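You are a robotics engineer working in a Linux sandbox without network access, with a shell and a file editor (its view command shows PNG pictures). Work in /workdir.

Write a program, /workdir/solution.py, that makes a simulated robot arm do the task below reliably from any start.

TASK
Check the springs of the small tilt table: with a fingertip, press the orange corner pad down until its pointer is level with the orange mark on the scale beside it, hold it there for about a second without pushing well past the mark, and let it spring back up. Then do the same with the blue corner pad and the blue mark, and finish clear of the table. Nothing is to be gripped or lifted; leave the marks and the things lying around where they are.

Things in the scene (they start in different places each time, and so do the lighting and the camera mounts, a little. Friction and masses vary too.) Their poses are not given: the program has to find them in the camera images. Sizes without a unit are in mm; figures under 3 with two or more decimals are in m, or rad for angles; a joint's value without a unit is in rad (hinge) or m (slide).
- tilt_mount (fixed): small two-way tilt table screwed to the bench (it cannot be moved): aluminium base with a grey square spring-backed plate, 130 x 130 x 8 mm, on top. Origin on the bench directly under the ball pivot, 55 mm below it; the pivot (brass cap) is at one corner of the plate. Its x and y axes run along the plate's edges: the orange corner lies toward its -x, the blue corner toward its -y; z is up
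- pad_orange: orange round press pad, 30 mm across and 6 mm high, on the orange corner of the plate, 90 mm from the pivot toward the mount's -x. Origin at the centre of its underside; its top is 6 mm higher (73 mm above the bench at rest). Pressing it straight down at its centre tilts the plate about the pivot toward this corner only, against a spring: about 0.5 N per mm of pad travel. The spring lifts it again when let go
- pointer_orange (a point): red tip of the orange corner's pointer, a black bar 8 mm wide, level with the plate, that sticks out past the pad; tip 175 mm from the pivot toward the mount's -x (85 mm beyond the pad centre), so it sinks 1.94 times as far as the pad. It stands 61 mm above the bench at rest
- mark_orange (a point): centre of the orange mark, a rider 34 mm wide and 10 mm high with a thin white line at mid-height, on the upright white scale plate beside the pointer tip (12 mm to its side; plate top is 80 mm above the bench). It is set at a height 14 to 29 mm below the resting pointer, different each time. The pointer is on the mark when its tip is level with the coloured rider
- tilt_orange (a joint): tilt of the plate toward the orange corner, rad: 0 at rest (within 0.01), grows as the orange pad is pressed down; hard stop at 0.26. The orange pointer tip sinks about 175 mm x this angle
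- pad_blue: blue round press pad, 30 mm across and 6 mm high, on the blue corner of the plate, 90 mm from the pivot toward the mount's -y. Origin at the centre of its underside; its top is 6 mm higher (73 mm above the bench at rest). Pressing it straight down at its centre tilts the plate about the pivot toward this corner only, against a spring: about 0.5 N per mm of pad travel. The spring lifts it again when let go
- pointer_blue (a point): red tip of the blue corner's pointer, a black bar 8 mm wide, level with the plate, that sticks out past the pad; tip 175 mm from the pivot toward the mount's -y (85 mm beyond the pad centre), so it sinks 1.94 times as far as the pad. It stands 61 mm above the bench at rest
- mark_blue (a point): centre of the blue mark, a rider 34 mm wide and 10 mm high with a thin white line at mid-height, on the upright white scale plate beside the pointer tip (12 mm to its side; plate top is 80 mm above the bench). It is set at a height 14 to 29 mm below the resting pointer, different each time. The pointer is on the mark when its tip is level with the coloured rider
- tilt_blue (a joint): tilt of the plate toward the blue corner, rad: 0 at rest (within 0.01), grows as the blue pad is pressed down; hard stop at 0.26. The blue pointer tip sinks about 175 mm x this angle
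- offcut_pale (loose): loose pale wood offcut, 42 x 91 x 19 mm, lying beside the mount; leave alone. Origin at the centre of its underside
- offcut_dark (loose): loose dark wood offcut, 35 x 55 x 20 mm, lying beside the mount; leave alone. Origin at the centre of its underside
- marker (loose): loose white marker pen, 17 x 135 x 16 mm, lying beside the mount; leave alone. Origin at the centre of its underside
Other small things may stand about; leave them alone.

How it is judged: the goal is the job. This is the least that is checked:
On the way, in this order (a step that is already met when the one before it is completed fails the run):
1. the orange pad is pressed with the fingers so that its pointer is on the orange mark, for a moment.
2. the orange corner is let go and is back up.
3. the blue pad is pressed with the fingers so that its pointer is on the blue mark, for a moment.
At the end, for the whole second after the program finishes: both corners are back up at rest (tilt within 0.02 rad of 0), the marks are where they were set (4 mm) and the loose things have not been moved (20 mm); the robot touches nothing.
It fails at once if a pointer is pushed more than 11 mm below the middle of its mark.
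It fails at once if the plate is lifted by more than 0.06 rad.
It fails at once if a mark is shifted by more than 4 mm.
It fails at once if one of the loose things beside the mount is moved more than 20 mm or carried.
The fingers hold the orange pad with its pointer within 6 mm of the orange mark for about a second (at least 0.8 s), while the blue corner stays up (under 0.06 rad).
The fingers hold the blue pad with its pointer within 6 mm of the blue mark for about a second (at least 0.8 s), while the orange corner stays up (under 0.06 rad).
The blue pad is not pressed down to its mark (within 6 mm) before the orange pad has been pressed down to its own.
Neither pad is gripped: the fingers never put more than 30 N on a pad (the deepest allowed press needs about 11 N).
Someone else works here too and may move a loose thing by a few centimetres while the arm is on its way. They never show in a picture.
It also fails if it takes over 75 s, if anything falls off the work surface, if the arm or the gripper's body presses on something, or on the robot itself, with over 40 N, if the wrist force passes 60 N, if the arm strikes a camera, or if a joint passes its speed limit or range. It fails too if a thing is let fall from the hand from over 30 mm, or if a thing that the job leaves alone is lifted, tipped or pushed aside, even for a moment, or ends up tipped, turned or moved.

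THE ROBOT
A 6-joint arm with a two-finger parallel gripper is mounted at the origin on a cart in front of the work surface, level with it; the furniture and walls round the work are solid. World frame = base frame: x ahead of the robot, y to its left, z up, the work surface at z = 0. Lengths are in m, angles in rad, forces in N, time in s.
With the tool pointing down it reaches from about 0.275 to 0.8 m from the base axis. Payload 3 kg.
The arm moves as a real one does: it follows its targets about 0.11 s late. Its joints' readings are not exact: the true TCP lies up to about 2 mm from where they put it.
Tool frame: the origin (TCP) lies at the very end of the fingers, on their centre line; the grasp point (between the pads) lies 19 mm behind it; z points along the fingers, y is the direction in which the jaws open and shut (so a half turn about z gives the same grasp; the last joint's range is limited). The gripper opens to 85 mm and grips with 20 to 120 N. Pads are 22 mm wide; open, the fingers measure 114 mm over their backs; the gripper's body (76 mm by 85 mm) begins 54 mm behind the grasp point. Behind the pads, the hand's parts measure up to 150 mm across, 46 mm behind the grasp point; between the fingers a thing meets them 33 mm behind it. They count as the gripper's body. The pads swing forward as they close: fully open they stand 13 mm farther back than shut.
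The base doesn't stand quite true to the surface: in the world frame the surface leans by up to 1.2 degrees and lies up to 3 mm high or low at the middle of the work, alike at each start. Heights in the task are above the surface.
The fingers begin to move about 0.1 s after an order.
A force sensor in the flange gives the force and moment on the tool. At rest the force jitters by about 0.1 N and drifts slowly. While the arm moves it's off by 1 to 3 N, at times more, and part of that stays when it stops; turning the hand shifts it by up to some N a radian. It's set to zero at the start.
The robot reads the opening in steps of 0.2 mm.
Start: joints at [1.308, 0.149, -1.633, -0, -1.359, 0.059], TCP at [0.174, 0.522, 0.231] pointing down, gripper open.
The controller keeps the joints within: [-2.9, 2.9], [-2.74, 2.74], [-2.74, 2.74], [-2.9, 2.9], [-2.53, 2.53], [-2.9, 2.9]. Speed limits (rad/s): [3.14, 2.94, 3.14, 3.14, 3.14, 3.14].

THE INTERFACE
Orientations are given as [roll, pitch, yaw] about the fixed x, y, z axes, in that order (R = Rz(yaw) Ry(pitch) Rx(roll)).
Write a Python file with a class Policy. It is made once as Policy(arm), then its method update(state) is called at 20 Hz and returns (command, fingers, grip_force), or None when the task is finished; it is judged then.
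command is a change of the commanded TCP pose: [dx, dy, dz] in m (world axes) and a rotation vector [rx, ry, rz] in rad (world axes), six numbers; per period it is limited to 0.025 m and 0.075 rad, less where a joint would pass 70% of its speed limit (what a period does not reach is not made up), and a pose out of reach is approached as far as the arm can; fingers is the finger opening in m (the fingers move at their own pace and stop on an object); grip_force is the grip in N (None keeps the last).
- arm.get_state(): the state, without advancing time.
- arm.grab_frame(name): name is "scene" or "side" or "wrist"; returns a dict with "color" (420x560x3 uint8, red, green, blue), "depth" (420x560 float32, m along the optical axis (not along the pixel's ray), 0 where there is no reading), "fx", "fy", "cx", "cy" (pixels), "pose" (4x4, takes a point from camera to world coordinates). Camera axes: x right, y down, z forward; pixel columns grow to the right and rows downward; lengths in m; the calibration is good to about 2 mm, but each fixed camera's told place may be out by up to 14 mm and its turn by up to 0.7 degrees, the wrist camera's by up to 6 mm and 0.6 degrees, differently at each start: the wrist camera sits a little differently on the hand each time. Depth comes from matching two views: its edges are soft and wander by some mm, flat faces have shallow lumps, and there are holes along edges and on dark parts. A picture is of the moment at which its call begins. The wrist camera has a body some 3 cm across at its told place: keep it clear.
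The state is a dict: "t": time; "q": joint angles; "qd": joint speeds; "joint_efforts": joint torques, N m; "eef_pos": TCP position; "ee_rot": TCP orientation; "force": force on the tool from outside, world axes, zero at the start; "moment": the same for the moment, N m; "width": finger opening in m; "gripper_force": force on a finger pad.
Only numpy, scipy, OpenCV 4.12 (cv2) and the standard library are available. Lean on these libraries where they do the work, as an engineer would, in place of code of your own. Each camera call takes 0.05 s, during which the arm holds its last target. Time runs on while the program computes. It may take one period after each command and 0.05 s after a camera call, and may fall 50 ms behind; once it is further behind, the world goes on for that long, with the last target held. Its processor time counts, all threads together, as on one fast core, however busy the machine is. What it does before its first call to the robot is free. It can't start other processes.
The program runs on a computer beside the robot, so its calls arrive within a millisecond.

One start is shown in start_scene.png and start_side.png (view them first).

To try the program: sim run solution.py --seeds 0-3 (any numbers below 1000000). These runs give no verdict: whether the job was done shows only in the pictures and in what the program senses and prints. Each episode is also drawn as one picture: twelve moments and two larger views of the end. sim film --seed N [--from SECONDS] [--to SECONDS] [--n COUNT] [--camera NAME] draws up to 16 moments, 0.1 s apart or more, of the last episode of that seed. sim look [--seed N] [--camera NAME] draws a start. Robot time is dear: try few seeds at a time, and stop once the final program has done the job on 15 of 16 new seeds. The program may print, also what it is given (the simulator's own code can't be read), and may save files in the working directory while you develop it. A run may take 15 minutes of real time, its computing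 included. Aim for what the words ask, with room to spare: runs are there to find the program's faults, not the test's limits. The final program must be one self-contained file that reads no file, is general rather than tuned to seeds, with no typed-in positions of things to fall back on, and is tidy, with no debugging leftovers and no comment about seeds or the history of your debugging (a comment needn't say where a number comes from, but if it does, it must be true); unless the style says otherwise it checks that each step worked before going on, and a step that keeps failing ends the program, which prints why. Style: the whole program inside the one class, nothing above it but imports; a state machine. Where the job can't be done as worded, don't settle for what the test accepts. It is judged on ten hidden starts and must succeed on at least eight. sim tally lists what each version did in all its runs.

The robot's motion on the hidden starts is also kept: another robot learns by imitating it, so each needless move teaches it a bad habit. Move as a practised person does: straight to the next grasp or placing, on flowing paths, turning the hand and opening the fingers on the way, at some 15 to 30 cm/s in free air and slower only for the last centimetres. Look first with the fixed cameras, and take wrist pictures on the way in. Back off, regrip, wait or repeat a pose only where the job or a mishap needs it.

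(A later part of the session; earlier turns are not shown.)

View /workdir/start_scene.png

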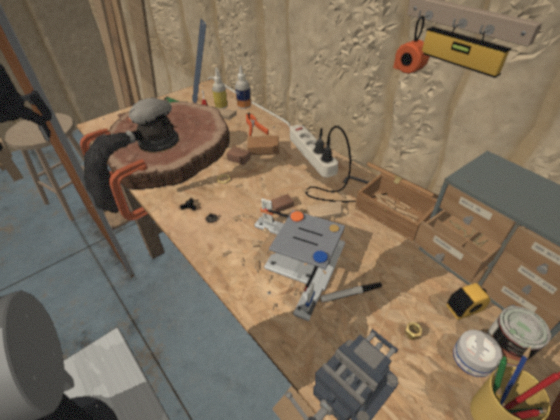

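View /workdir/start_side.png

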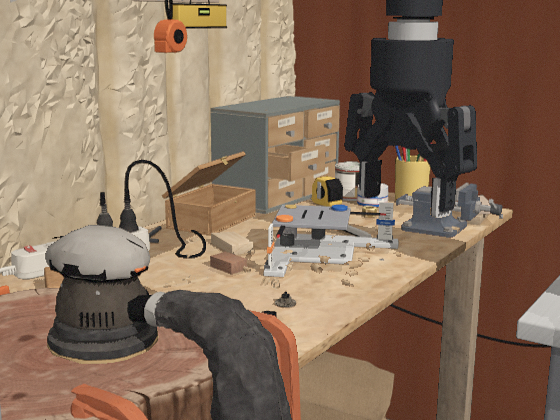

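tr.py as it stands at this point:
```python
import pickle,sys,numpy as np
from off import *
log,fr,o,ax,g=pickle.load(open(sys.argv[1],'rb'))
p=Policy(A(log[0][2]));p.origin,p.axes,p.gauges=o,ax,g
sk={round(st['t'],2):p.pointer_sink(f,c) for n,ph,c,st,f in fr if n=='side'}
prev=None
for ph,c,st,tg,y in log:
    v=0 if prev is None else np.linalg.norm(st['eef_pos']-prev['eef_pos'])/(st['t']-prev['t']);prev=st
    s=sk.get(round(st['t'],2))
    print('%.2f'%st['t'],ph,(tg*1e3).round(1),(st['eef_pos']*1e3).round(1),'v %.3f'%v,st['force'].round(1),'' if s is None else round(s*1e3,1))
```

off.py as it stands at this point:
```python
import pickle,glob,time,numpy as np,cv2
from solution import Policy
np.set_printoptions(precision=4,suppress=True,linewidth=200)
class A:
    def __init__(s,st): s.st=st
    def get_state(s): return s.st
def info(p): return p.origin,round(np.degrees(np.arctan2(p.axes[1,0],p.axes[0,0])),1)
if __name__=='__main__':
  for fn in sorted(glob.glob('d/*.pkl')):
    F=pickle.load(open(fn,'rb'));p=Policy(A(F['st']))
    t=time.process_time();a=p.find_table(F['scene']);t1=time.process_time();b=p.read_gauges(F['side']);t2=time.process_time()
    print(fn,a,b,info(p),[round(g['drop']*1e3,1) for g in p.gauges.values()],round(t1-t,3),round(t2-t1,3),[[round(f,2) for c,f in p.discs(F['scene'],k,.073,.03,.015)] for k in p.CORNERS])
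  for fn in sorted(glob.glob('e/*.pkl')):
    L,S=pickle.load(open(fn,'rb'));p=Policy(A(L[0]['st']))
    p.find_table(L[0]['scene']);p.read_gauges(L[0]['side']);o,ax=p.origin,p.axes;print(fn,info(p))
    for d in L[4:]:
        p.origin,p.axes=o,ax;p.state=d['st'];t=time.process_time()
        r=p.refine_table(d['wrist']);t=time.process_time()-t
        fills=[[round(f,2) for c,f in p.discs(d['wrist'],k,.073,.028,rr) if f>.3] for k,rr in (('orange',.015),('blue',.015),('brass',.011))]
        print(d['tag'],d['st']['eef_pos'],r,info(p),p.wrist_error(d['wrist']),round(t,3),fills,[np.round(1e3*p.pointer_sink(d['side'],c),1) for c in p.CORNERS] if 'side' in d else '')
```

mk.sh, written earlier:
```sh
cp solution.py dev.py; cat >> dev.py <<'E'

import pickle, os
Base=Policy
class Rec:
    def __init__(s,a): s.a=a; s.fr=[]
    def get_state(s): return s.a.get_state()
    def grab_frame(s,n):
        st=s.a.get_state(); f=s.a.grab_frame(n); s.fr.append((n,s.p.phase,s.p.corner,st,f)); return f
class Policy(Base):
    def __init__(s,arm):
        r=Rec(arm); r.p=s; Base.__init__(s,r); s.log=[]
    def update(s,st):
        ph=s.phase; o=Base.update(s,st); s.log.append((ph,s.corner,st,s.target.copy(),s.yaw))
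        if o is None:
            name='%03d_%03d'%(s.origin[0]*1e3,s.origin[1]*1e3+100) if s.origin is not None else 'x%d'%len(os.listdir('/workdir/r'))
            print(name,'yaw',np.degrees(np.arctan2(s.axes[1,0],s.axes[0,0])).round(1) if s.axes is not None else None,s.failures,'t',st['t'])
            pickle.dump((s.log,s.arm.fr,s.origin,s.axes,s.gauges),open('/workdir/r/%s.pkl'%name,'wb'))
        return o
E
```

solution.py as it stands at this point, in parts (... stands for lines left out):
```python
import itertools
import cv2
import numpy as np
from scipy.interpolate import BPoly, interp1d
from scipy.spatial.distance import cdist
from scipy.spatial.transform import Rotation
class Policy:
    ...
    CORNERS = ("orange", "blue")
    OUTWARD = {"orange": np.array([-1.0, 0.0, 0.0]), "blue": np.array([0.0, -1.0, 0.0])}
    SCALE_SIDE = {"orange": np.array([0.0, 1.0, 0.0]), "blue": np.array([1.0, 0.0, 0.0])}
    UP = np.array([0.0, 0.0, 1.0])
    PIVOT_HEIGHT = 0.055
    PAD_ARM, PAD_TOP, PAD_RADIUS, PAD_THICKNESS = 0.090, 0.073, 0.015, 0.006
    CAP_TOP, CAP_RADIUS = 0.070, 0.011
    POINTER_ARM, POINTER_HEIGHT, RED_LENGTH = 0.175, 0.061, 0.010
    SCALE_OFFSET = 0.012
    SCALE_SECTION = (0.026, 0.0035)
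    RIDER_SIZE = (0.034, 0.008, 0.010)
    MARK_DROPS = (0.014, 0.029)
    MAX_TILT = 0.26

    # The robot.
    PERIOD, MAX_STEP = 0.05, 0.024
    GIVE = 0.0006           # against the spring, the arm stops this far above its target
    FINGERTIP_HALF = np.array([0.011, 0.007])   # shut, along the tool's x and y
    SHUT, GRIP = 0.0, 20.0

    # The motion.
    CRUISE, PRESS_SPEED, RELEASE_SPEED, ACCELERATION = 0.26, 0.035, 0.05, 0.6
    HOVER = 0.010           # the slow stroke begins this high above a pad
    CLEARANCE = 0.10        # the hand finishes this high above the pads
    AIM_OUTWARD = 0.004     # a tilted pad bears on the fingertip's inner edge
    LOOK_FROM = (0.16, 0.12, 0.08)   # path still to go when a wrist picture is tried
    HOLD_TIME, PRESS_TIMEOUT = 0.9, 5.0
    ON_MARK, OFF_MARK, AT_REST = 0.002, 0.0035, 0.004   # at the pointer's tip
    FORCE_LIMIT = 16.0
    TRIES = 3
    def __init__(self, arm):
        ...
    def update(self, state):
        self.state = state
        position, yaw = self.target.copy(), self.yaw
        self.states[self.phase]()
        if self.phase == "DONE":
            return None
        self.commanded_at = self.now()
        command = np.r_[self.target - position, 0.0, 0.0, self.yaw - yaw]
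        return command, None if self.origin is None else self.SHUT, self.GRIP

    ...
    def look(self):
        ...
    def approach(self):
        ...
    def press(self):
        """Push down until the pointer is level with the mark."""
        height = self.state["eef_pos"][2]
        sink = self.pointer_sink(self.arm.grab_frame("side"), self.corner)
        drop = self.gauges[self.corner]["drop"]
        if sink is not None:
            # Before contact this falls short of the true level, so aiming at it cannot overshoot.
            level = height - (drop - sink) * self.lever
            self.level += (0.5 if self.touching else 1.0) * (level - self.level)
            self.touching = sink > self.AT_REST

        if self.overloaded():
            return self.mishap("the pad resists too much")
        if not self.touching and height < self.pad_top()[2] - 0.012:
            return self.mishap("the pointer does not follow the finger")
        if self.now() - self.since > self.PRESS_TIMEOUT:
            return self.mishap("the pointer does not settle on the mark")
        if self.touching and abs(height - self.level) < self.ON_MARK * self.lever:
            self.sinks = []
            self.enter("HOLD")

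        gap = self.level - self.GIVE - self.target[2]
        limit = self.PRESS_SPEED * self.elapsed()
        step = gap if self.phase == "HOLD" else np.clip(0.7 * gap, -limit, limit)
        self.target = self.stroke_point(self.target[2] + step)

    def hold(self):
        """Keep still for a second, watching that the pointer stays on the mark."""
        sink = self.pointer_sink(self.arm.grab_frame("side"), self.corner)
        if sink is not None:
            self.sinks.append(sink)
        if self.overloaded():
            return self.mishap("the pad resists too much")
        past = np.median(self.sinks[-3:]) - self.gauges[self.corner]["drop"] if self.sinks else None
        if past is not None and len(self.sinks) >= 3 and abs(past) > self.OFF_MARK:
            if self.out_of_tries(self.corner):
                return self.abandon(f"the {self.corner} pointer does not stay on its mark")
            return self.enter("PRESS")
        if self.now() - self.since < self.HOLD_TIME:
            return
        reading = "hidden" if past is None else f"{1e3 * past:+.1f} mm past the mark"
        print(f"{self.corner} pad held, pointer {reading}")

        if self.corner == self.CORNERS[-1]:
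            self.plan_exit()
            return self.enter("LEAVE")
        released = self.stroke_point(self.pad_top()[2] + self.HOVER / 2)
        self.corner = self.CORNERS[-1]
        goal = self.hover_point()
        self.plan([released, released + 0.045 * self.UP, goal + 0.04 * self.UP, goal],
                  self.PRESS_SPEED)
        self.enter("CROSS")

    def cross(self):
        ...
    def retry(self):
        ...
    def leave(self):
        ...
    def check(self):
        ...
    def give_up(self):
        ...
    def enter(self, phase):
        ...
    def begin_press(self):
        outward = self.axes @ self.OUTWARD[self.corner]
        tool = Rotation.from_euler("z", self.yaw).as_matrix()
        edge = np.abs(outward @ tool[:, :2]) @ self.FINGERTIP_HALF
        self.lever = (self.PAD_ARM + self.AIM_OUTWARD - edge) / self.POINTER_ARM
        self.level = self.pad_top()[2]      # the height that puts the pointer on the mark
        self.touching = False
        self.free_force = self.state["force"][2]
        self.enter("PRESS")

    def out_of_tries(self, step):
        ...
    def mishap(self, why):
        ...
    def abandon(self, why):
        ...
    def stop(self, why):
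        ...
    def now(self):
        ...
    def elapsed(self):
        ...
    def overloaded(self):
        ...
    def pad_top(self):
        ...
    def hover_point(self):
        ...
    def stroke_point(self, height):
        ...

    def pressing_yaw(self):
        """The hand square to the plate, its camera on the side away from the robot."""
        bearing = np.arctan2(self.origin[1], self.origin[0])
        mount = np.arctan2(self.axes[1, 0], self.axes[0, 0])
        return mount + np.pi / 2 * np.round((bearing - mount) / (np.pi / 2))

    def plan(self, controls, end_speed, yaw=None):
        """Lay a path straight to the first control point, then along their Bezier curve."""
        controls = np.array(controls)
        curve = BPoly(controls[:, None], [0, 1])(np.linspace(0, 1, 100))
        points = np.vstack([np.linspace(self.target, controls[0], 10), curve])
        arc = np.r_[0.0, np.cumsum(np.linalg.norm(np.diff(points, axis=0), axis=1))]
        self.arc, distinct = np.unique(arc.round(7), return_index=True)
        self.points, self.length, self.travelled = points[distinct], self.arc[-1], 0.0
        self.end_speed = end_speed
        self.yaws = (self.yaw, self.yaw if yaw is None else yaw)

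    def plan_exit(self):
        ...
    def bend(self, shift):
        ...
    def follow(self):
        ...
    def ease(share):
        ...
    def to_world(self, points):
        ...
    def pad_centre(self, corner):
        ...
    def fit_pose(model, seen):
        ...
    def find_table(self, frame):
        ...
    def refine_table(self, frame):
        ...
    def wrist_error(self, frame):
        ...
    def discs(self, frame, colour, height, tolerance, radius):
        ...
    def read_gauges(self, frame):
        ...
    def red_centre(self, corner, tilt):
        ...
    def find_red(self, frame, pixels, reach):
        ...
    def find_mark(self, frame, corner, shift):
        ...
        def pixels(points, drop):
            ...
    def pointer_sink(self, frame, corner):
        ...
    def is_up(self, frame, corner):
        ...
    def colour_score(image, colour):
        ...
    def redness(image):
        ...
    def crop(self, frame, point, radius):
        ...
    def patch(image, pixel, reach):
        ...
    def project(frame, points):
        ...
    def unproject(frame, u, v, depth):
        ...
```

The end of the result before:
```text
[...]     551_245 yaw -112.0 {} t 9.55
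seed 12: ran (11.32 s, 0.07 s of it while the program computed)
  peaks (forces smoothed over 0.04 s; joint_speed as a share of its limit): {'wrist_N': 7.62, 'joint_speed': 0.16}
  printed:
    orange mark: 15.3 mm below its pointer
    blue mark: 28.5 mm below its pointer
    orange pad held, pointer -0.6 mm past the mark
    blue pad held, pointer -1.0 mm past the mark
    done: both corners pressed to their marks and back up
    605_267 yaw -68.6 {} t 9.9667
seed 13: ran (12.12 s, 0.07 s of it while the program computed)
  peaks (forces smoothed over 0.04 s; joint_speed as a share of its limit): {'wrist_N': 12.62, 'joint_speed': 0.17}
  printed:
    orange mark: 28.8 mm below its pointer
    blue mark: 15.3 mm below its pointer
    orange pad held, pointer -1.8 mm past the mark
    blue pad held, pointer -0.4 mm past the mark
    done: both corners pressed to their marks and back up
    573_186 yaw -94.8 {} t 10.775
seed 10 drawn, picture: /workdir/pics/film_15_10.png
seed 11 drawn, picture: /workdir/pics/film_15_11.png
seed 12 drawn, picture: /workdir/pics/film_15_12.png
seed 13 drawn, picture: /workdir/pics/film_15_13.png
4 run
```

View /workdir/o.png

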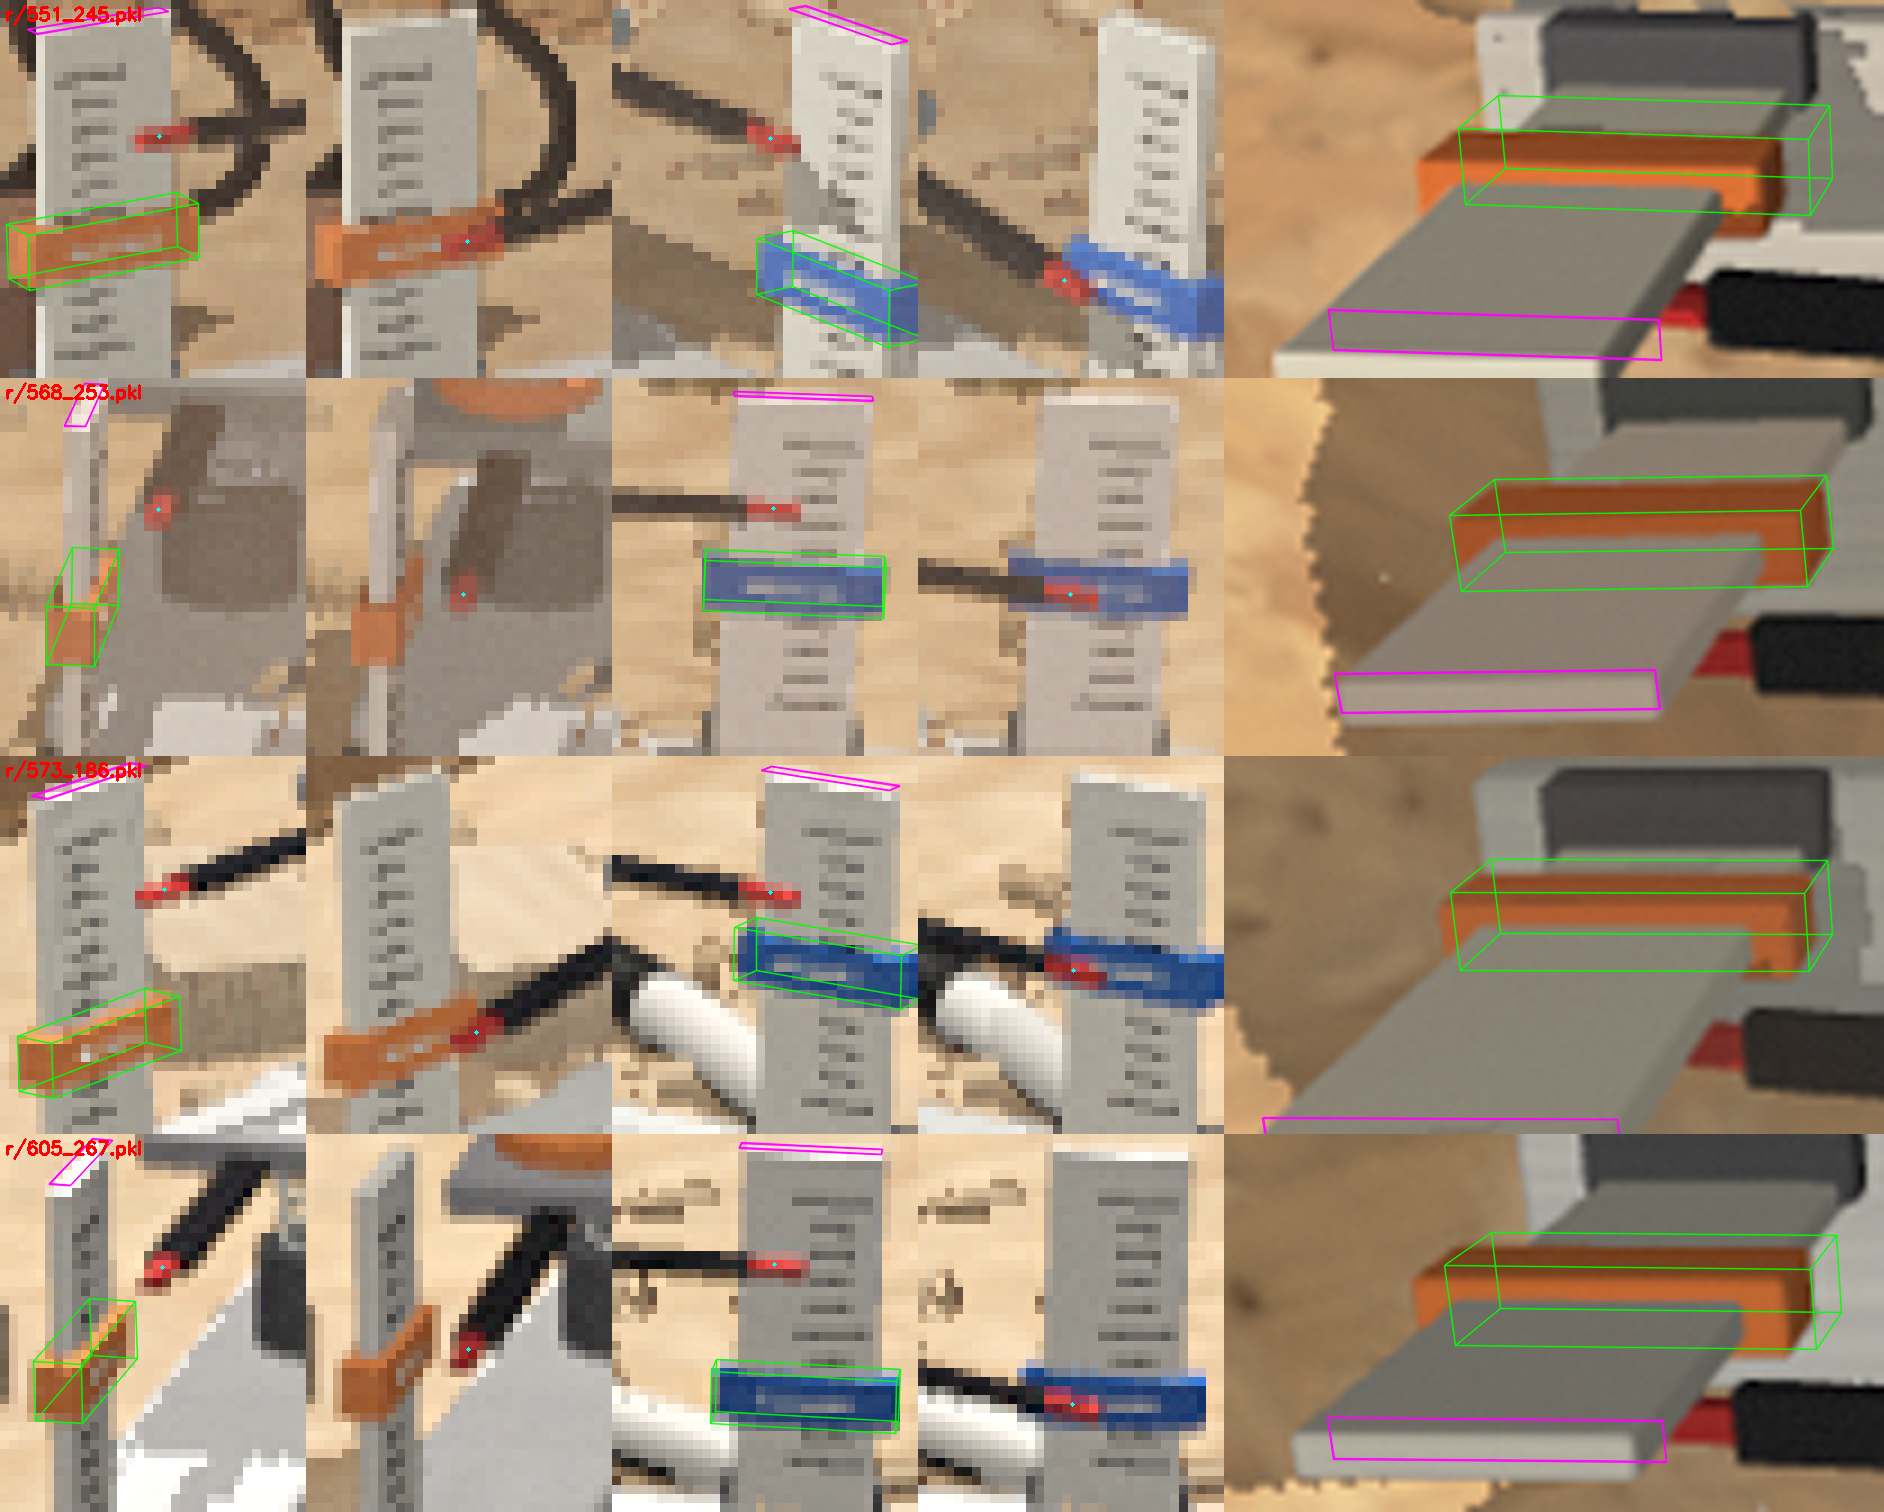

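```bash
cd /workdir; python3 tr.py r/573_186.pkl | awk '$1>2.3 && $1<6.3'; cat > ce.py <<'E'
import pickle,sys
from off import *
rows=[]
for fn in sys.argv[1:]:
    log,fr,o,ax,g=pickle.load(open(fn,'rb'));p=Policy(A(log[0][2]));p.origin,p.axes,p.gauges=o,ax,g
    W=[x for x in fr if x[0]=='wrist' and x[1]=='APPROACH'];p.state=W[-1][3]
    print(fn,len(W),p.wrist_error(W[-1][4]),[round(l[2]['t'],2) for a,l in zip(log,log[1:]) if a[0]!=l[0]])
    row=[W[-1][4]['color'][::2,::2,::-1]]
    for c in p.CORNERS:
        f=[x for x in fr if x[0]=='side' and x[1]=='HOLD' and x[2]==c][-1][4]
        t0=np.array([np.interp(0,g[c]['sinks'],g[c]['track'][:,k]) for k in(0,1)]);sh=t0-p.project(f,p.to_world(p.red_centre(c,0)))
        x0,y0=(p.project(f,p.to_world(p.pad_centre(c)))+sh-[21,18]).astype(int)
        row.append(cv2.resize(f['color'][y0:y0+42,x0:x0+42,::-1],None,fx=5,fy=5,interpolation=cv2.INTER_CUBIC))
    W=[x for x in fr if x[0]=='wrist' and x[1]=='HOLD']
    if W: row.append(cv2.resize(W[0][4]['color'][205:310,270:375,::-1],None,fx=2,fy=2))
    rows.append(np.hstack(row))
if len(rows)%2: rows.append(rows[0]*0)
h=len(rows)//2
cv2.imwrite('o2.png',np.hstack([np.vstack(rows[:h]),np.vstack(rows[h:])]))
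E
python3 ce.py r/*.pkl
```

View /workdir/o2.png

```text
2.33 APPROACH [553.8 204.4 146.7] [524.1 227.8 168.7] v 0.290 [2.9 0.9 0.3] 
2.38 APPROACH [560.4 198.4 140.1] [533.5 219.5 162.7] v 0.279 [ 3.1  2.1 -0.3] 
2.42 APPROACH [566.  193.4 133.3] [542.  211.7 156.5] v 0.262 [2.5 2.  0.5] 
2.48 APPROACH [570.6 189.4 126.3] [549.6 204.7 150.1] v 0.243 [3.1 1.7 0.5] 
2.52 APPROACH [574.2 186.2 119.3] [556.3 198.6 143.5] v 0.224 [3.2 1.9 0.8] 
2.58 APPROACH [576.9 184.  112.5] [562.  193.4 136.7] v 0.206 [2.1 1.9 0.6] 
2.62 APPROACH [578.8 182.4 106.1] [566.9 189.2 129.7] v 0.190 [2.9 1.7 0.7] 
2.67 APPROACH [580.1 181.3 100.3] [571.1 186.1 122.6] v 0.178 [2.4 1.2 0.7] 
2.73 APPROACH [580.9 180.7  95.1] [574.5 183.8 115.4] v 0.165 [3.6 1.2 0.5] 
2.77 APPROACH [581.3 180.3  90.7] [576.9 182.3 108.4] v 0.151 [3.2 2.3 0.5] 
2.83 APPROACH [581.5 180.1  87. ] [578.6 181.3 102.1] v 0.132 [2.2 2.6 0.3] 
2.88 APPROACH [581.5 180.1  84.2] [580.1 180.9  97. ] v 0.108 [2.5 2.  0.1] 
2.92 APPROACH [581.5 180.1  83.9] [581.4 180.9  92.9] v 0.086 [2.5 2.  0.4] 
2.98 PRESS [581.5 180.1  80.4] [582.5 181.   89.8] v 0.066 [3.2 2.6 0.2] 0.2
3.08 PRESS [581.5 180.1  76.9] [583.5 181.3  86.8] v 0.031 [2.5 2.1 0.6] 0.2
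3.17 PRESS [581.5 180.2  73.4] [584.2 181.6  84.7] v 0.022 [2.3 1.9 1. ] 0.2
3.27 PRESS [581.6 180.8  69.9] [583.3 181.3  80.4] v 0.045 [2.7 1.9 1.6] 0.3
3.38 PRESS [581.6 181.3  66.4] [582.4 180.9  75.8] v 0.047 [3.4 2.  0.6] 0.2
3.48 PRESS [581.7 181.6  62.9] [582.2 180.8  71.8] v 0.040 [1.8 2.6 1. ] 0.2
3.58 PRESS [581.7 181.8  59.4] [582.5 181.   68.3] v 0.035 [2.9 4.2 2.9] 5.6
3.67 PRESS [581.7 181.9  57. ] [582.7 181.2  65. ] v 0.033 [3.  6.6 4.9] 11.4
3.77 PRESS [581.7 181.9  56.2] [583.  181.3  61.6] v 0.034 [2.  9.7 5.8] 18.0
3.88 PRESS [581.7 181.9  55.8] [583.2 181.4  59.1] v 0.026 [ 1.5 10.5  6.4] 22.5
3.98 PRESS [581.7 181.9  55.5] [583.3 181.5  57.8] v 0.013 [ 2.1 11.4  7.9] 24.8
4.08 PRESS [581.7 181.9  55.4] [583.3 181.5  57.3] v 0.005 [ 1.8 11.2  7.3] 25.9
4.17 PRESS [581.7 181.9  55.4] [583.3 181.5  57.1] v 0.003 [ 1.5 11.1  7.3] 26.3
4.28 PRESS [581.7 181.9  55.3] [583.4 181.5  56.9] v 0.001 [ 1.5 11.3  8. ] 26.5
4.38 PRESS [581.7 181.9  55.2] [583.4 181.5  56.9] v 0.001 [ 1.8 11.1  8.1] 26.4
4.47 PRESS [581.7 181.9  55.2] [583.4 181.5  56.8] v 0.001 [ 2.  10.8  8. ] 26.6
4.58 PRESS [581.7 181.9  55.2] [583.4 181.5  56.8] v 0.001 [ 2.  11.3  8.2] 26.7
4.67 PRESS [581.7 181.9  55.1] [583.4 181.5  56.7] v 0.001 [ 1.5 11.3  8.1] 26.8
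4.78 HOLD [581.7 181.9  55.1] [583.4 181.5  56.7] v 0.000 [ 1.6 11.3  7.8] 26.9
4.88 HOLD [581.7 181.9  55.1] [583.4 181.5  56.7] v 0.000 [ 1.4 11.7  7.9] 26.9
4.97 HOLD [581.7 181.9  55.1] [583.4 181.5  56.7] v 0.000 [ 1.7 11.4  8. ] 26.9
5.08 HOLD [581.7 181.9  55.1] [583.4 181.5  56.7] v 0.000 [ 1.8 11.2  8.1] 27.0
5.17 HOLD [581.7 181.9  55.1] [583.4 181.5  56.7] v 0.000 [ 1.7 11.5  7.8] 
5.33 HOLD [581.7 181.9  55.1] [583.4 181.5  56.7] v 0.000 [ 1.8 11.4  8. ] 26.9
5.42 HOLD [581.7 181.9  55.1] [583.4 181.5  56.7] v 0.000 [ 1.6 11.2  8.1] 26.9
5.53 HOLD [581.7 181.9  55.1] [583.4 181.5  56.7] v 0.000 [ 1.5 11.4  7.8] 26.9
5.62 HOLD [581.7 181.9  55.1] [583.4 181.5  56.7] v 0.000 [ 1.6 11.3  7.9] 26.9
5.72 CROSS [581.7 181.8  56.6] [583.4 181.5  56.7] v 0.000 [ 1.7 11.5  8.1] 
5.78 CROSS [581.7 181.6  59.1] [583.4 181.5  56.6] v 0.000 [ 1.7 11.5  8.1] 
5.83 CROSS [581.6 181.4  61.6] [583.4 181.5  56.7] v 0.000 [ 1.9 11.5  7.9] 
5.88 CROSS [581.6 181.2  64.1] [583.4 181.5  56.7] v 0.000 [ 1.7 11.4  8.2] 
5.92 CROSS [581.6 181.   66.6] [583.4 181.5  56.7] v 0.000 [ 1.9 11.6  8. ] 
5.97 CROSS [581.6 180.8  69.1] [582.9 181.4  56.8] v 0.011 [ 2.8 13.6  7.9] 
6.03 CROSS [581.6 180.6  71.6] [582.2 181.   57.8] v 0.025 [ 5.3 12.   6.9] 
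6.08 CROSS [581.6 180.4  74.1] [581.5 180.7  59.5] v 0.036 [5.4 9.4 6. ] 
6.12 CROSS [581.5 180.3  76.6] [580.8 180.4  61.4] v 0.041 [5.7 7.3 4.6] 
6.17 CROSS [581.5 180.1  79.1] [580.  180.1  63.4] v 0.043 [6.3 4.7 4. ] 
6.22 CROSS [581.4 180.   81.7] [578.9 179.6  65.4] v 0.047 [5.3 2.8 3.2] 
6.28 CROSS [580.8 179.4  85.4] [577.7 179.2  68. ] v 0.059 [3.4 2.6 1.2] 
r/551_245.pkl 1 [-0.0042  0.0005  0.    ] [0.15, 2.75, 3.95, 4.9, 6.4, 7.4, 8.3, 9.55]
r/568_253.pkl 1 [-0.005   0.0027  0.    ] [0.22, 2.67, 3.57, 4.52, 5.92, 6.82, 7.82, 8.92]
r/573_186.pkl 1 [ 0.0007 -0.0014 -0.    ] [0.23, 2.98, 4.78, 5.72, 7.42, 8.62, 9.53, 10.78]
r/605_267.pkl 1 [ 0.0011  0.0029 -0.    ] [0.22, 2.77, 3.97, 4.92, 6.42, 7.62, 8.62, 9.97]
```

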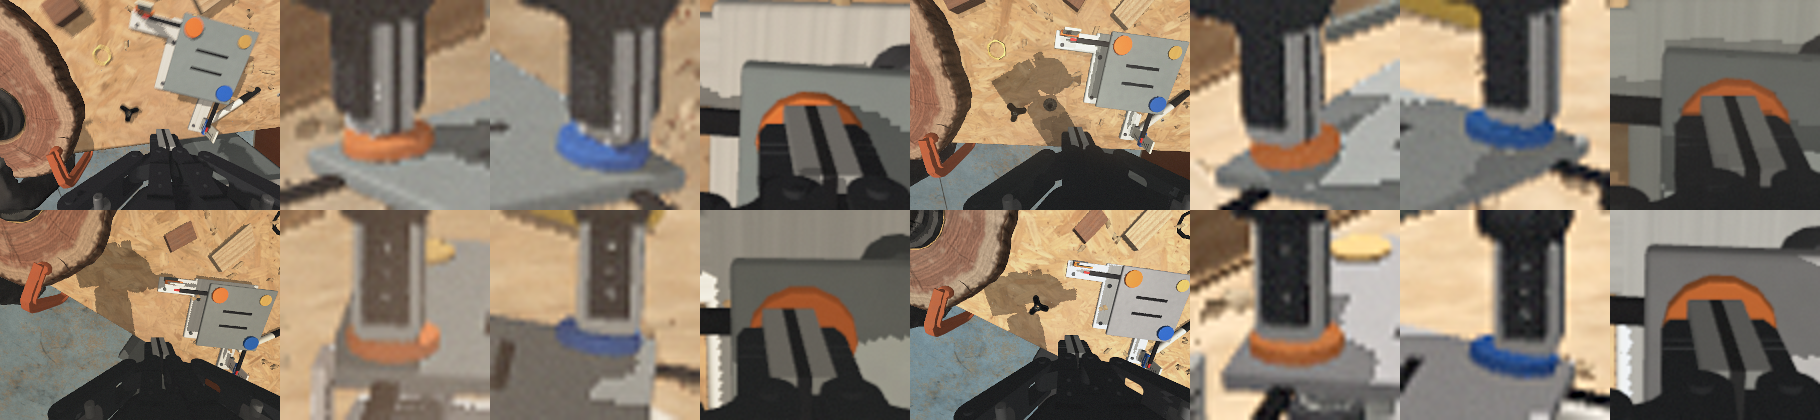

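```bash
cd /workdir; python3 - <<'E'
s=open('solution.py').read()
def rep(a,b):
    global s
    assert s.count(a)==1,a
    s=s.replace(a,b)
rep('''    GIVE = 0.0006           # against the spring, the arm stops this far above its target
''','''    GIVE = 0.09             # share of a stroke by which the spring holds the arm back
''')
rep('''        gap = self.level - self.GIVE - self.target[2]
''','''        if self.touching and abs(height - self.last_height) < 0.0002:
            self.give = np.clip(height - self.target[2], 0.0, 0.004)
        self.last_height = height
        gap = self.level - self.give - self.target[2]
''')
rep('''        self.touching = False
''','''        self.give = self.GIVE * self.gauges[self.corner]["drop"] * self.lever
        self.touching, self.last_height = False, np.inf
''')
rep('''        outward = self.axes @ self.OUTWARD[self.corner]
        tool = Rotation.from_euler("z", self.yaw).as_matrix()
        edge = np.abs(outward @ tool[:, :2]) @ self.FINGERTIP_HALF
''','''        tool = Rotation.from_euler("z", self.yaw).as_matrix()
        edge = np.abs(self.axes @ self.OUTWARD[self.corner] @ tool[:, :2]) @ self.FINGERTIP_HALF
''')
a=s.index('        """The hand square to the plate');b=s.index('    def plan(self')
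s=s[:a]+'''        """The hand square to the plate, its camera on the pivot's side of the blue pad."""
        return np.arctan2(self.axes[1, 1], self.axes[0, 1])

'''+s[b:]
rep('''        return command, None if self.origin is None else self.SHUT, self.GRIP
''','''        return command, state["width"] if self.phase == "LOOK" else self.SHUT, self.GRIP
''')
rep('''        reading = "hidden" if past is None else f"{1e3 * past:+.1f} mm past the mark"
''','''        reading = "hidden" if past is None else f"{-1e3 * past:+.1f} mm above the mark"
''')
open('solution.py','w').write(s)
E
sed -i 's/WRIST=True/WRIST=False/' mk.sh; rm r/*; sh mk.sh; sim run dev.py --seeds 13;  sim run dev.py --seeds 15; sim run dev.py --seeds 18
cp solution.py fault.py; cat >> fault.py <<'E'

Base=Policy
class Policy(Base):
    def overloaded(s):
        if s.phase=='PRESS' and s.touching:
            return s.corner=='blue' or not s.failures
        return False
E
sim run fault.py --seeds 2; python3 ce.py r/*.pkl; python3 ov.py r/*.pkl
```

View /workdir/o.png

```text
seed 13: ran (11.4 s)
  peaks (forces smoothed over 0.04 s; joint_speed as a share of its limit): {'wrist_N': 12.97, 'joint_speed': 0.17}
  printed:
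    orange mark: 28.8 mm below its pointer
    blue mark: 15.3 mm below its pointer
    orange pad held, pointer +0.8 mm above the mark
    blue pad held, pointer +0.4 mm above the mark
    done: both corners pressed to their marks and back up
    573_186 yaw -94.8 {} t 10.05
seed 13 drawn, picture: /workdir/pics/film_16_13.png
1 run
seed 15: ran (10.65 s)
  peaks (forces smoothed over 0.04 s; joint_speed as a share of its limit): {'wrist_N': 12.78, 'joint_speed': 0.16}
  printed:
    orange mark: 27.3 mm below its pointer
    blue mark: 15.8 mm below its pointer
    orange pad held, pointer -0.3 mm above the mark
    blue pad held, pointer +0.2 mm above the mark
    done: both corners pressed to their marks and back up
    549_264 yaw -66.3 {} t 9.3
seed 15 drawn, picture: /workdir/pics/film_17_15.png
1 run
seed 18: ran (11.61 s, 0.11 s of it while the program computed)
  peaks (forces smoothed over 0.04 s; joint_speed as a share of its limit): {'wrist_N': 10.4, 'joint_speed': 0.24}
  printed:
    orange mark: 24.8 mm below its pointer
    blue mark: 25.0 mm below its pointer
    orange pad held, pointer +1.1 mm above the mark
    blue pad held, pointer -0.2 mm above the mark
    done: both corners pressed to their marks and back up
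    581_226 yaw -114.6 {} t 10.2083
seed 18 drawn, picture: /workdir/pics/film_18_18.png
1 run
seed 2: ran (17.8 s)
  peaks (forces smoothed over 0.04 s; joint_speed as a share of its limit): {'wrist_N': 7.98, 'joint_speed': 0.17}
  printed:
    orange mark: 24.3 mm below its pointer
    blue mark: 16.3 mm below its pointer
    orange press: the pad resists too much; trying again
    orange pad held, pointer +0.4 mm above the mark
    blue press: the pad resists too much; trying again
    blue press: the pad resists too much; trying again
    stopped: blue press: the pad resists too much
seed 2 drawn, picture: /workdir/pics/film_19_2.png
1 run
r/549_264.pkl 1 [-0.0025  0.0066  0.    ] [0.15, 2.55, 3.55, 4.45, 6.1, 7.2, 8.1, 9.3]
r/573_186.pkl 1 [ 0.0007 -0.0012 -0.    ] [0.15, 2.9, 4.1, 5.0, 6.7, 7.9, 8.8, 10.05]
r/581_226.pkl 1 [-0.002  0.001  0.   ] [0.21, 3.01, 4.21, 5.11, 6.81, 7.91, 8.81, 10.21]
```

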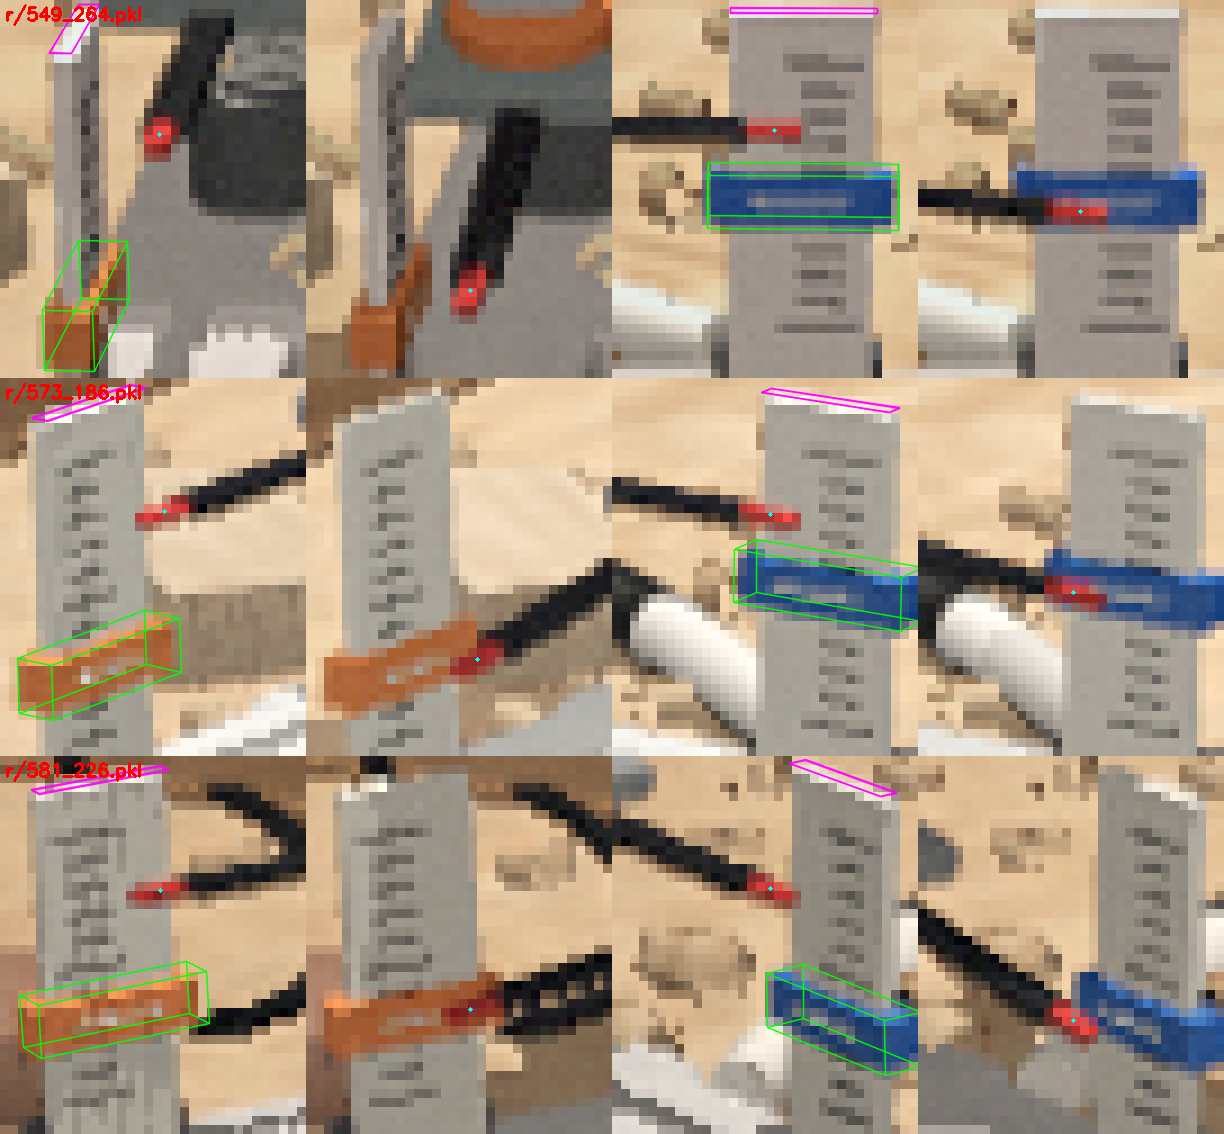

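```bash
cd /workdir; sed -n 1,250p solution.py; awk 'length>110' solution.py
```

```bash
cd /workdir; sim run solution.py --seeds 500-507
```

```text
import itertools

import cv2
import numpy as np
from scipy.interpolate import BPoly, interp1d
from scipy.spatial.distance import cdist
from scipy.spatial.transform import Rotation


class Policy:
    """Presses the tilt table's orange, then its blue pad down to its mark.

    The scene camera finds the table and the side camera reads the marks. A wrist
    picture on the way in centres the shut fingertips on the pads. Each press is
    steered by the pointer, as the side camera sees it.

    LOOK -> APPROACH -> PRESS -> HOLD -> CROSS -> PRESS -> HOLD -> LEAVE -> CHECK
    A press that goes wrong leads to RETRY, and a step that keeps failing to GIVE_UP.
    """

    # The tilt table, in the mount's frame (m).
    CORNERS = ("orange", "blue")
    OUTWARD = {"orange": np.array([-1.0, 0.0, 0.0]), "blue": np.array([0.0, -1.0, 0.0])}
    SCALE_SIDE = {"orange": np.array([0.0, 1.0, 0.0]), "blue": np.array([1.0, 0.0, 0.0])}
    UP = np.array([0.0, 0.0, 1.0])
    PIVOT_HEIGHT = 0.055
    PAD_ARM, PAD_TOP, PAD_RADIUS, PAD_THICKNESS = 0.090, 0.073, 0.015, 0.006
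    CAP_TOP, CAP_RADIUS = 0.070, 0.011
    POINTER_ARM, POINTER_HEIGHT, RED_LENGTH = 0.175, 0.061, 0.010
    SCALE_OFFSET = 0.012
    SCALE_SECTION = (0.026, 0.0035)
    RIDER_SIZE = (0.034, 0.008, 0.010)
    MARK_DROPS = (0.014, 0.029)
    MAX_TILT = 0.26

    # The robot.
    PERIOD, MAX_STEP = 0.05, 0.024
    GIVE = 0.09             # share of a stroke by which the spring holds the arm back
    FINGERTIP_HALF = np.array([0.011, 0.007])   # shut, along the tool's x and y
    SHUT, GRIP = 0.0, 20.0

    # The motion.
    CRUISE, PRESS_SPEED, RELEASE_SPEED, ACCELERATION = 0.26, 0.035, 0.05, 0.6
    HOVER = 0.010           # the slow stroke begins this high above a pad
    CLEARANCE = 0.10        # the hand finishes this high above the pads
    AIM_OUTWARD = 0.004     # a tilted pad bears on the fingertip's inner edge
    LOOK_FROM = (0.16, 0.12, 0.08)   # path still to go when a wrist picture is tried
    HOLD_TIME, PRESS_TIMEOUT = 0.9, 5.0
    ON_MARK, OFF_MARK, AT_REST = 0.002, 0.0035, 0.004   # at the pointer's tip
    FORCE_LIMIT = 16.0
    TRIES = 3

    def __init__(self, arm):
        cv2.setNumThreads(1)
        self.arm = arm
        self.states = {
            "LOOK": self.look, "APPROACH": self.approach, "PRESS": self.press,
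            "HOLD": self.hold, "CROSS": self.cross, "RETRY": self.retry,
            "LEAVE": self.leave, "CHECK": self.check, "GIVE_UP": self.give_up,
        }
        self.phase, self.since = "LOOK", 0.0
        self.corner = self.CORNERS[0]
        self.failures = {}
        self.origin = self.axes = None      # the mount's pose in the world
        self.gauges = {}                    # per corner: what the side camera read
        self.looks = list(self.LOOK_FROM)
        self.centred = False
        self.speed = 0.0

        self.state = arm.get_state()
        self.target = np.array(self.state["eef_pos"], float)
        self.yaw = float(self.state["ee_rot"][2])
        self.commanded_at = self.state["t"]

    def update(self, state):
        self.state = state
        position, yaw = self.target.copy(), self.yaw
        self.states[self.phase]()
        if self.phase == "DONE":
            return None
        self.commanded_at = self.now()
        command = np.r_[self.target - position, 0.0, 0.0, self.yaw - yaw]
        return command, state["width"] if self.phase == "LOOK" else self.SHUT, self.GRIP

    # ---------------------------------------------------------------- states

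    def look(self):
        """Find the table and read both marks before anything moves."""
        if not self.find_table(self.arm.grab_frame("scene")):
            why = "the scene camera does not show the tilt table"
        elif not self.read_gauges(self.arm.grab_frame("side")):
            why = "the side camera does not show both pointers and marks"
        else:
            for corner, gauge in self.gauges.items():
                print(f"{corner} mark: {1e3 * gauge['drop']:.1f} mm below its pointer")
            goal = self.hover_point()
            self.plan([self.target, self.target + (goal - self.target) * [0.45, 0.45, 0.0],
                       goal + 0.12 * self.UP, goal], self.PRESS_SPEED, yaw=self.pressing_yaw())
            return self.enter("APPROACH")
        if self.out_of_tries("look"):
            self.stop(why)

    def approach(self):
        """Swing over to the pad, bending the path to what the wrist camera shows."""
        if self.looks and self.length - self.travelled < self.looks[0]:
            self.looks.pop(0)
            old = self.hover_point()
            if self.refine_table(self.arm.grab_frame("wrist")):
                self.centred, self.looks = True, []
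                self.bend(self.hover_point() - old)
            elif not self.looks and not self.centred:
                return self.abandon("the wrist camera does not show the pads")
        if self.follow():
            self.begin_press()

    def press(self):
        """Push down until the pointer is level with the mark."""
        height = self.state["eef_pos"][2]
        sink = self.pointer_sink(self.arm.grab_frame("side"), self.corner)
        drop = self.gauges[self.corner]["drop"]
        if sink is not None:
            # Before contact this falls short of the true level, so aiming at it cannot overshoot.
            level = height - (drop - sink) * self.lever
            self.level += (0.5 if self.touching else 1.0) * (level - self.level)
            self.touching = sink > self.AT_REST

        if self.overloaded():
            return self.mishap("the pad resists too much")
        if not self.touching and height < self.pad_top()[2] - 0.012:
            return self.mishap("the pointer does not follow the finger")
        if self.now() - self.since > self.PRESS_TIMEOUT:
            return self.mishap("the pointer does not settle on the mark")
        if self.touching and abs(height - self.level) < self.ON_MARK * self.lever:
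            self.sinks = []
            self.enter("HOLD")

        if self.touching and abs(height - self.last_height) < 0.0002:
            self.give = np.clip(height - self.target[2], 0.0, 0.004)
        self.last_height = height
        gap = self.level - self.give - self.target[2]
        limit = self.PRESS_SPEED * self.elapsed()
        step = gap if self.phase == "HOLD" else np.clip(0.7 * gap, -limit, limit)
        self.target = self.stroke_point(self.target[2] + step)

    def hold(self):
        """Keep still for a second, watching that the pointer stays on the mark."""
        sink = self.pointer_sink(self.arm.grab_frame("side"), self.corner)
        if sink is not None:
            self.sinks.append(sink)
        if self.overloaded():
            return self.mishap("the pad resists too much")
        past = np.median(self.sinks[-3:]) - self.gauges[self.corner]["drop"] if self.sinks else None
        if past is not None and len(self.sinks) >= 3 and abs(past) > self.OFF_MARK:
            if self.out_of_tries(self.corner):
                return self.abandon(f"the {self.corner} pointer does not stay on its mark")
            return self.enter("PRESS")
        if self.now() - self.since < self.HOLD_TIME:
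            return
        reading = "hidden" if past is None else f"{-1e3 * past:+.1f} mm above the mark"
        print(f"{self.corner} pad held, pointer {reading}")

        if self.corner == self.CORNERS[-1]:
            self.plan_exit()
            return self.enter("LEAVE")
        released = self.stroke_point(self.pad_top()[2] + self.HOVER / 2)
        self.corner = self.CORNERS[-1]
        goal = self.hover_point()
        self.plan([released, released + 0.045 * self.UP, goal + 0.04 * self.UP, goal],
                  self.PRESS_SPEED)
        self.enter("CROSS")

    def cross(self):
        """Let the first pad up and hop to the second; press only if the first is back up."""
        if not self.follow():
            return
        first = self.CORNERS[0]
        if self.is_up(self.arm.grab_frame("side"), first):
            self.begin_press()
            self.target = self.stroke_point(self.target[2] - self.PRESS_SPEED * self.elapsed())
        elif self.out_of_tries("spring back"):
            self.abandon(f"the {first} corner is not seen to spring back")

    def retry(self):
        """Rise off the pad, then come in again with a fresh wrist picture."""
        if self.follow():
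            goal = self.hover_point()
            self.plan([self.target, goal + 0.03 * self.UP, goal], self.PRESS_SPEED)
            self.looks = [np.inf]
            self.enter("APPROACH")

    def leave(self):
        """Let the pad up and rise clear of the table."""
        if self.follow():
            self.enter("CHECK")

    def check(self):
        """Both corners must be back at rest."""
        frame = self.arm.grab_frame("side")
        if all(self.is_up(frame, corner) for corner in self.CORNERS):
            print("done: both corners pressed to their marks and back up")
            self.enter("DONE")
        elif self.out_of_tries("final check"):
            self.stop("a corner is not seen to spring back")

    def give_up(self):
        """Get clear of the table, then end."""
        if self.follow():
            self.stop(self.reason)

    # ----------------------------------------------------------- transitions

    def enter(self, phase):
        self.phase, self.since = phase, self.now()

    def begin_press(self):
        tool = Rotation.from_euler("z", self.yaw).as_matrix()
        edge = np.abs(self.axes @ self.OUTWARD[self.corner] @ tool[:, :2]) @ self.FINGERTIP_HALF
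        self.lever = (self.PAD_ARM + self.AIM_OUTWARD - edge) / self.POINTER_ARM
        self.level = self.pad_top()[2]      # the height that puts the pointer on the mark
        self.give = self.GIVE * self.gauges[self.corner]["drop"] * self.lever
        self.touching, self.last_height = False, np.inf
        self.free_force = self.state["force"][2]
        self.enter("PRESS")

    def out_of_tries(self, step):
        self.failures[step] = self.failures.get(step, 0) + 1
        return self.failures[step] >= self.TRIES

    def mishap(self, why):
        if self.out_of_tries(self.corner):
            return self.abandon(f"{self.corner} press: {why}")
        print(f"{self.corner} press: {why}; trying again")
        self.plan_exit()
        self.enter("RETRY")

    def abandon(self, why):
        self.reason = why
        self.plan_exit()
        self.enter("GIVE_UP")

    def stop(self, why):
        print(f"stopped: {why}")
        self.enter("DONE")

    # ---------------------------------------------------------------- motion

    def now(self):
        return self.arm.get_state()["t"]

    def elapsed(self):
```

```text
seed 500: ran (10.57 s, 0.12 s of it while the program computed)
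  peaks (forces smoothed over 0.04 s; joint_speed as a share of its limit): {'wrist_N': 7.07, 'joint_speed': 0.17}
  printed:
    orange mark: 15.5 mm below its pointer
    blue mark: 21.5 mm below its pointer
    orange pad held, pointer +1.1 mm above the mark
    blue pad held, pointer +0.5 mm above the mark
    done: both corners pressed to their marks and back up
seed 501: ran (11.52 s, 0.12 s of it while the program computed)
  peaks (forces smoothed over 0.04 s; joint_speed as a share of its limit): {'wrist_N': 10.01, 'joint_speed': 0.17}
  printed:
    orange mark: 21.5 mm below its pointer
    blue mark: 14.0 mm below its pointer
    orange pad held, pointer +0.8 mm above the mark
    blue pad held, pointer +0.5 mm above the mark
    done: both corners pressed to their marks and back up
seed 502: ran (10.98 s, 0.08 s of it while the program computed)
  peaks (forces smoothed over 0.04 s; joint_speed as a share of its limit): {'wrist_N': 12.68, 'joint_speed': 0.16}
  printed:
    orange mark: 26.0 mm below its pointer
    blue mark: 17.8 mm below its pointer
    orange pad held, pointer +0.9 mm above the mark
    blue pad held, pointer +0.3 mm above the mark
    done: both corners pressed to their marks and back up
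seed 503: ran (11.04 s, 0.09 s of it while the program computed)
  peaks (forces smoothed over 0.04 s; joint_speed as a share of its limit): {'wrist_N': 8.8, 'joint_speed': 0.17}
  printed:
    orange mark: 20.5 mm below its pointer
    blue mark: 20.0 mm below its pointer
    orange pad held, pointer +0.6 mm above the mark
    blue pad held, pointer +0.0 mm above the mark
    done: both corners pressed to their marks and back up
seed 504: ran (10.72 s, 0.07 s of it while the program computed)
  peaks (forces smoothed over 0.04 s; joint_speed as a share of its limit): {'wrist_N': 9.68, 'joint_speed': 0.18}
  printed:
    orange mark: 22.5 mm below its pointer
    blue mark: 23.0 mm below its pointer
    orange pad held, pointer +0.7 mm above the mark
    blue pad held, pointer +0.2 mm above the mark
    done: both corners pressed to their marks and back up
seed 505: ran (11.25 s, 0.15 s of it while the program computed)
  peaks (forces smoothed over 0.04 s; joint_speed as a share of its limit): {'wrist_N': 8.38, 'joint_speed': 0.17}
  printed:
    orange mark: 18.5 mm below its pointer
    blue mark: 22.5 mm below its pointer
    orange pad held, pointer +0.8 mm above the mark
    blue pad held, pointer +0.6 mm above the mark
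    done: both corners pressed to their marks and back up
seed 506: ran (11.35 s, 0.1 s of it while the program computed)
  peaks (forces smoothed over 0.04 s; joint_speed as a share of its limit): {'wrist_N': 11.36, 'joint_speed': 0.17}
  printed:
    orange mark: 23.0 mm below its pointer
    blue mark: 26.5 mm below its pointer
    orange pad held, pointer +0.7 mm above the mark
    blue pad held, pointer +0.3 mm above the mark
    done: both corners pressed to their marks and back up
seed 507: ran (11.32 s, 0.12 s of it while the program computed)
  peaks (forces smoothed over 0.04 s; joint_speed as a share of its limit): {'wrist_N': 11.12, 'joint_speed': 0.17}
  printed:
    orange mark: 23.8 mm below its pointer
    blue mark: 27.0 mm below its pointer
    orange pad held, pointer +1.0 mm above the mark
    blue pad held, pointer -0.1 mm above the mark
    done: both corners pressed to their marks and back up
seed 500 drawn, picture: /workdir/pics/film_27_500.png
seed 501 drawn, picture: /workdir/pics/film_27_501.png
seed 502 drawn, picture: /workdir/pics/film_27_502.png
seed 503 drawn, picture: /workdir/pics/film_27_503.png
seed 504 drawn, picture: /workdir/pics/film_27_504.png
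seed 505 drawn, picture: /workdir/pics/film_27_505.png
seed 506 drawn, picture: /workdir/pics/film_27_506.png
seed 507 drawn, picture: /workdir/pics/film_27_507.png
8 run
```

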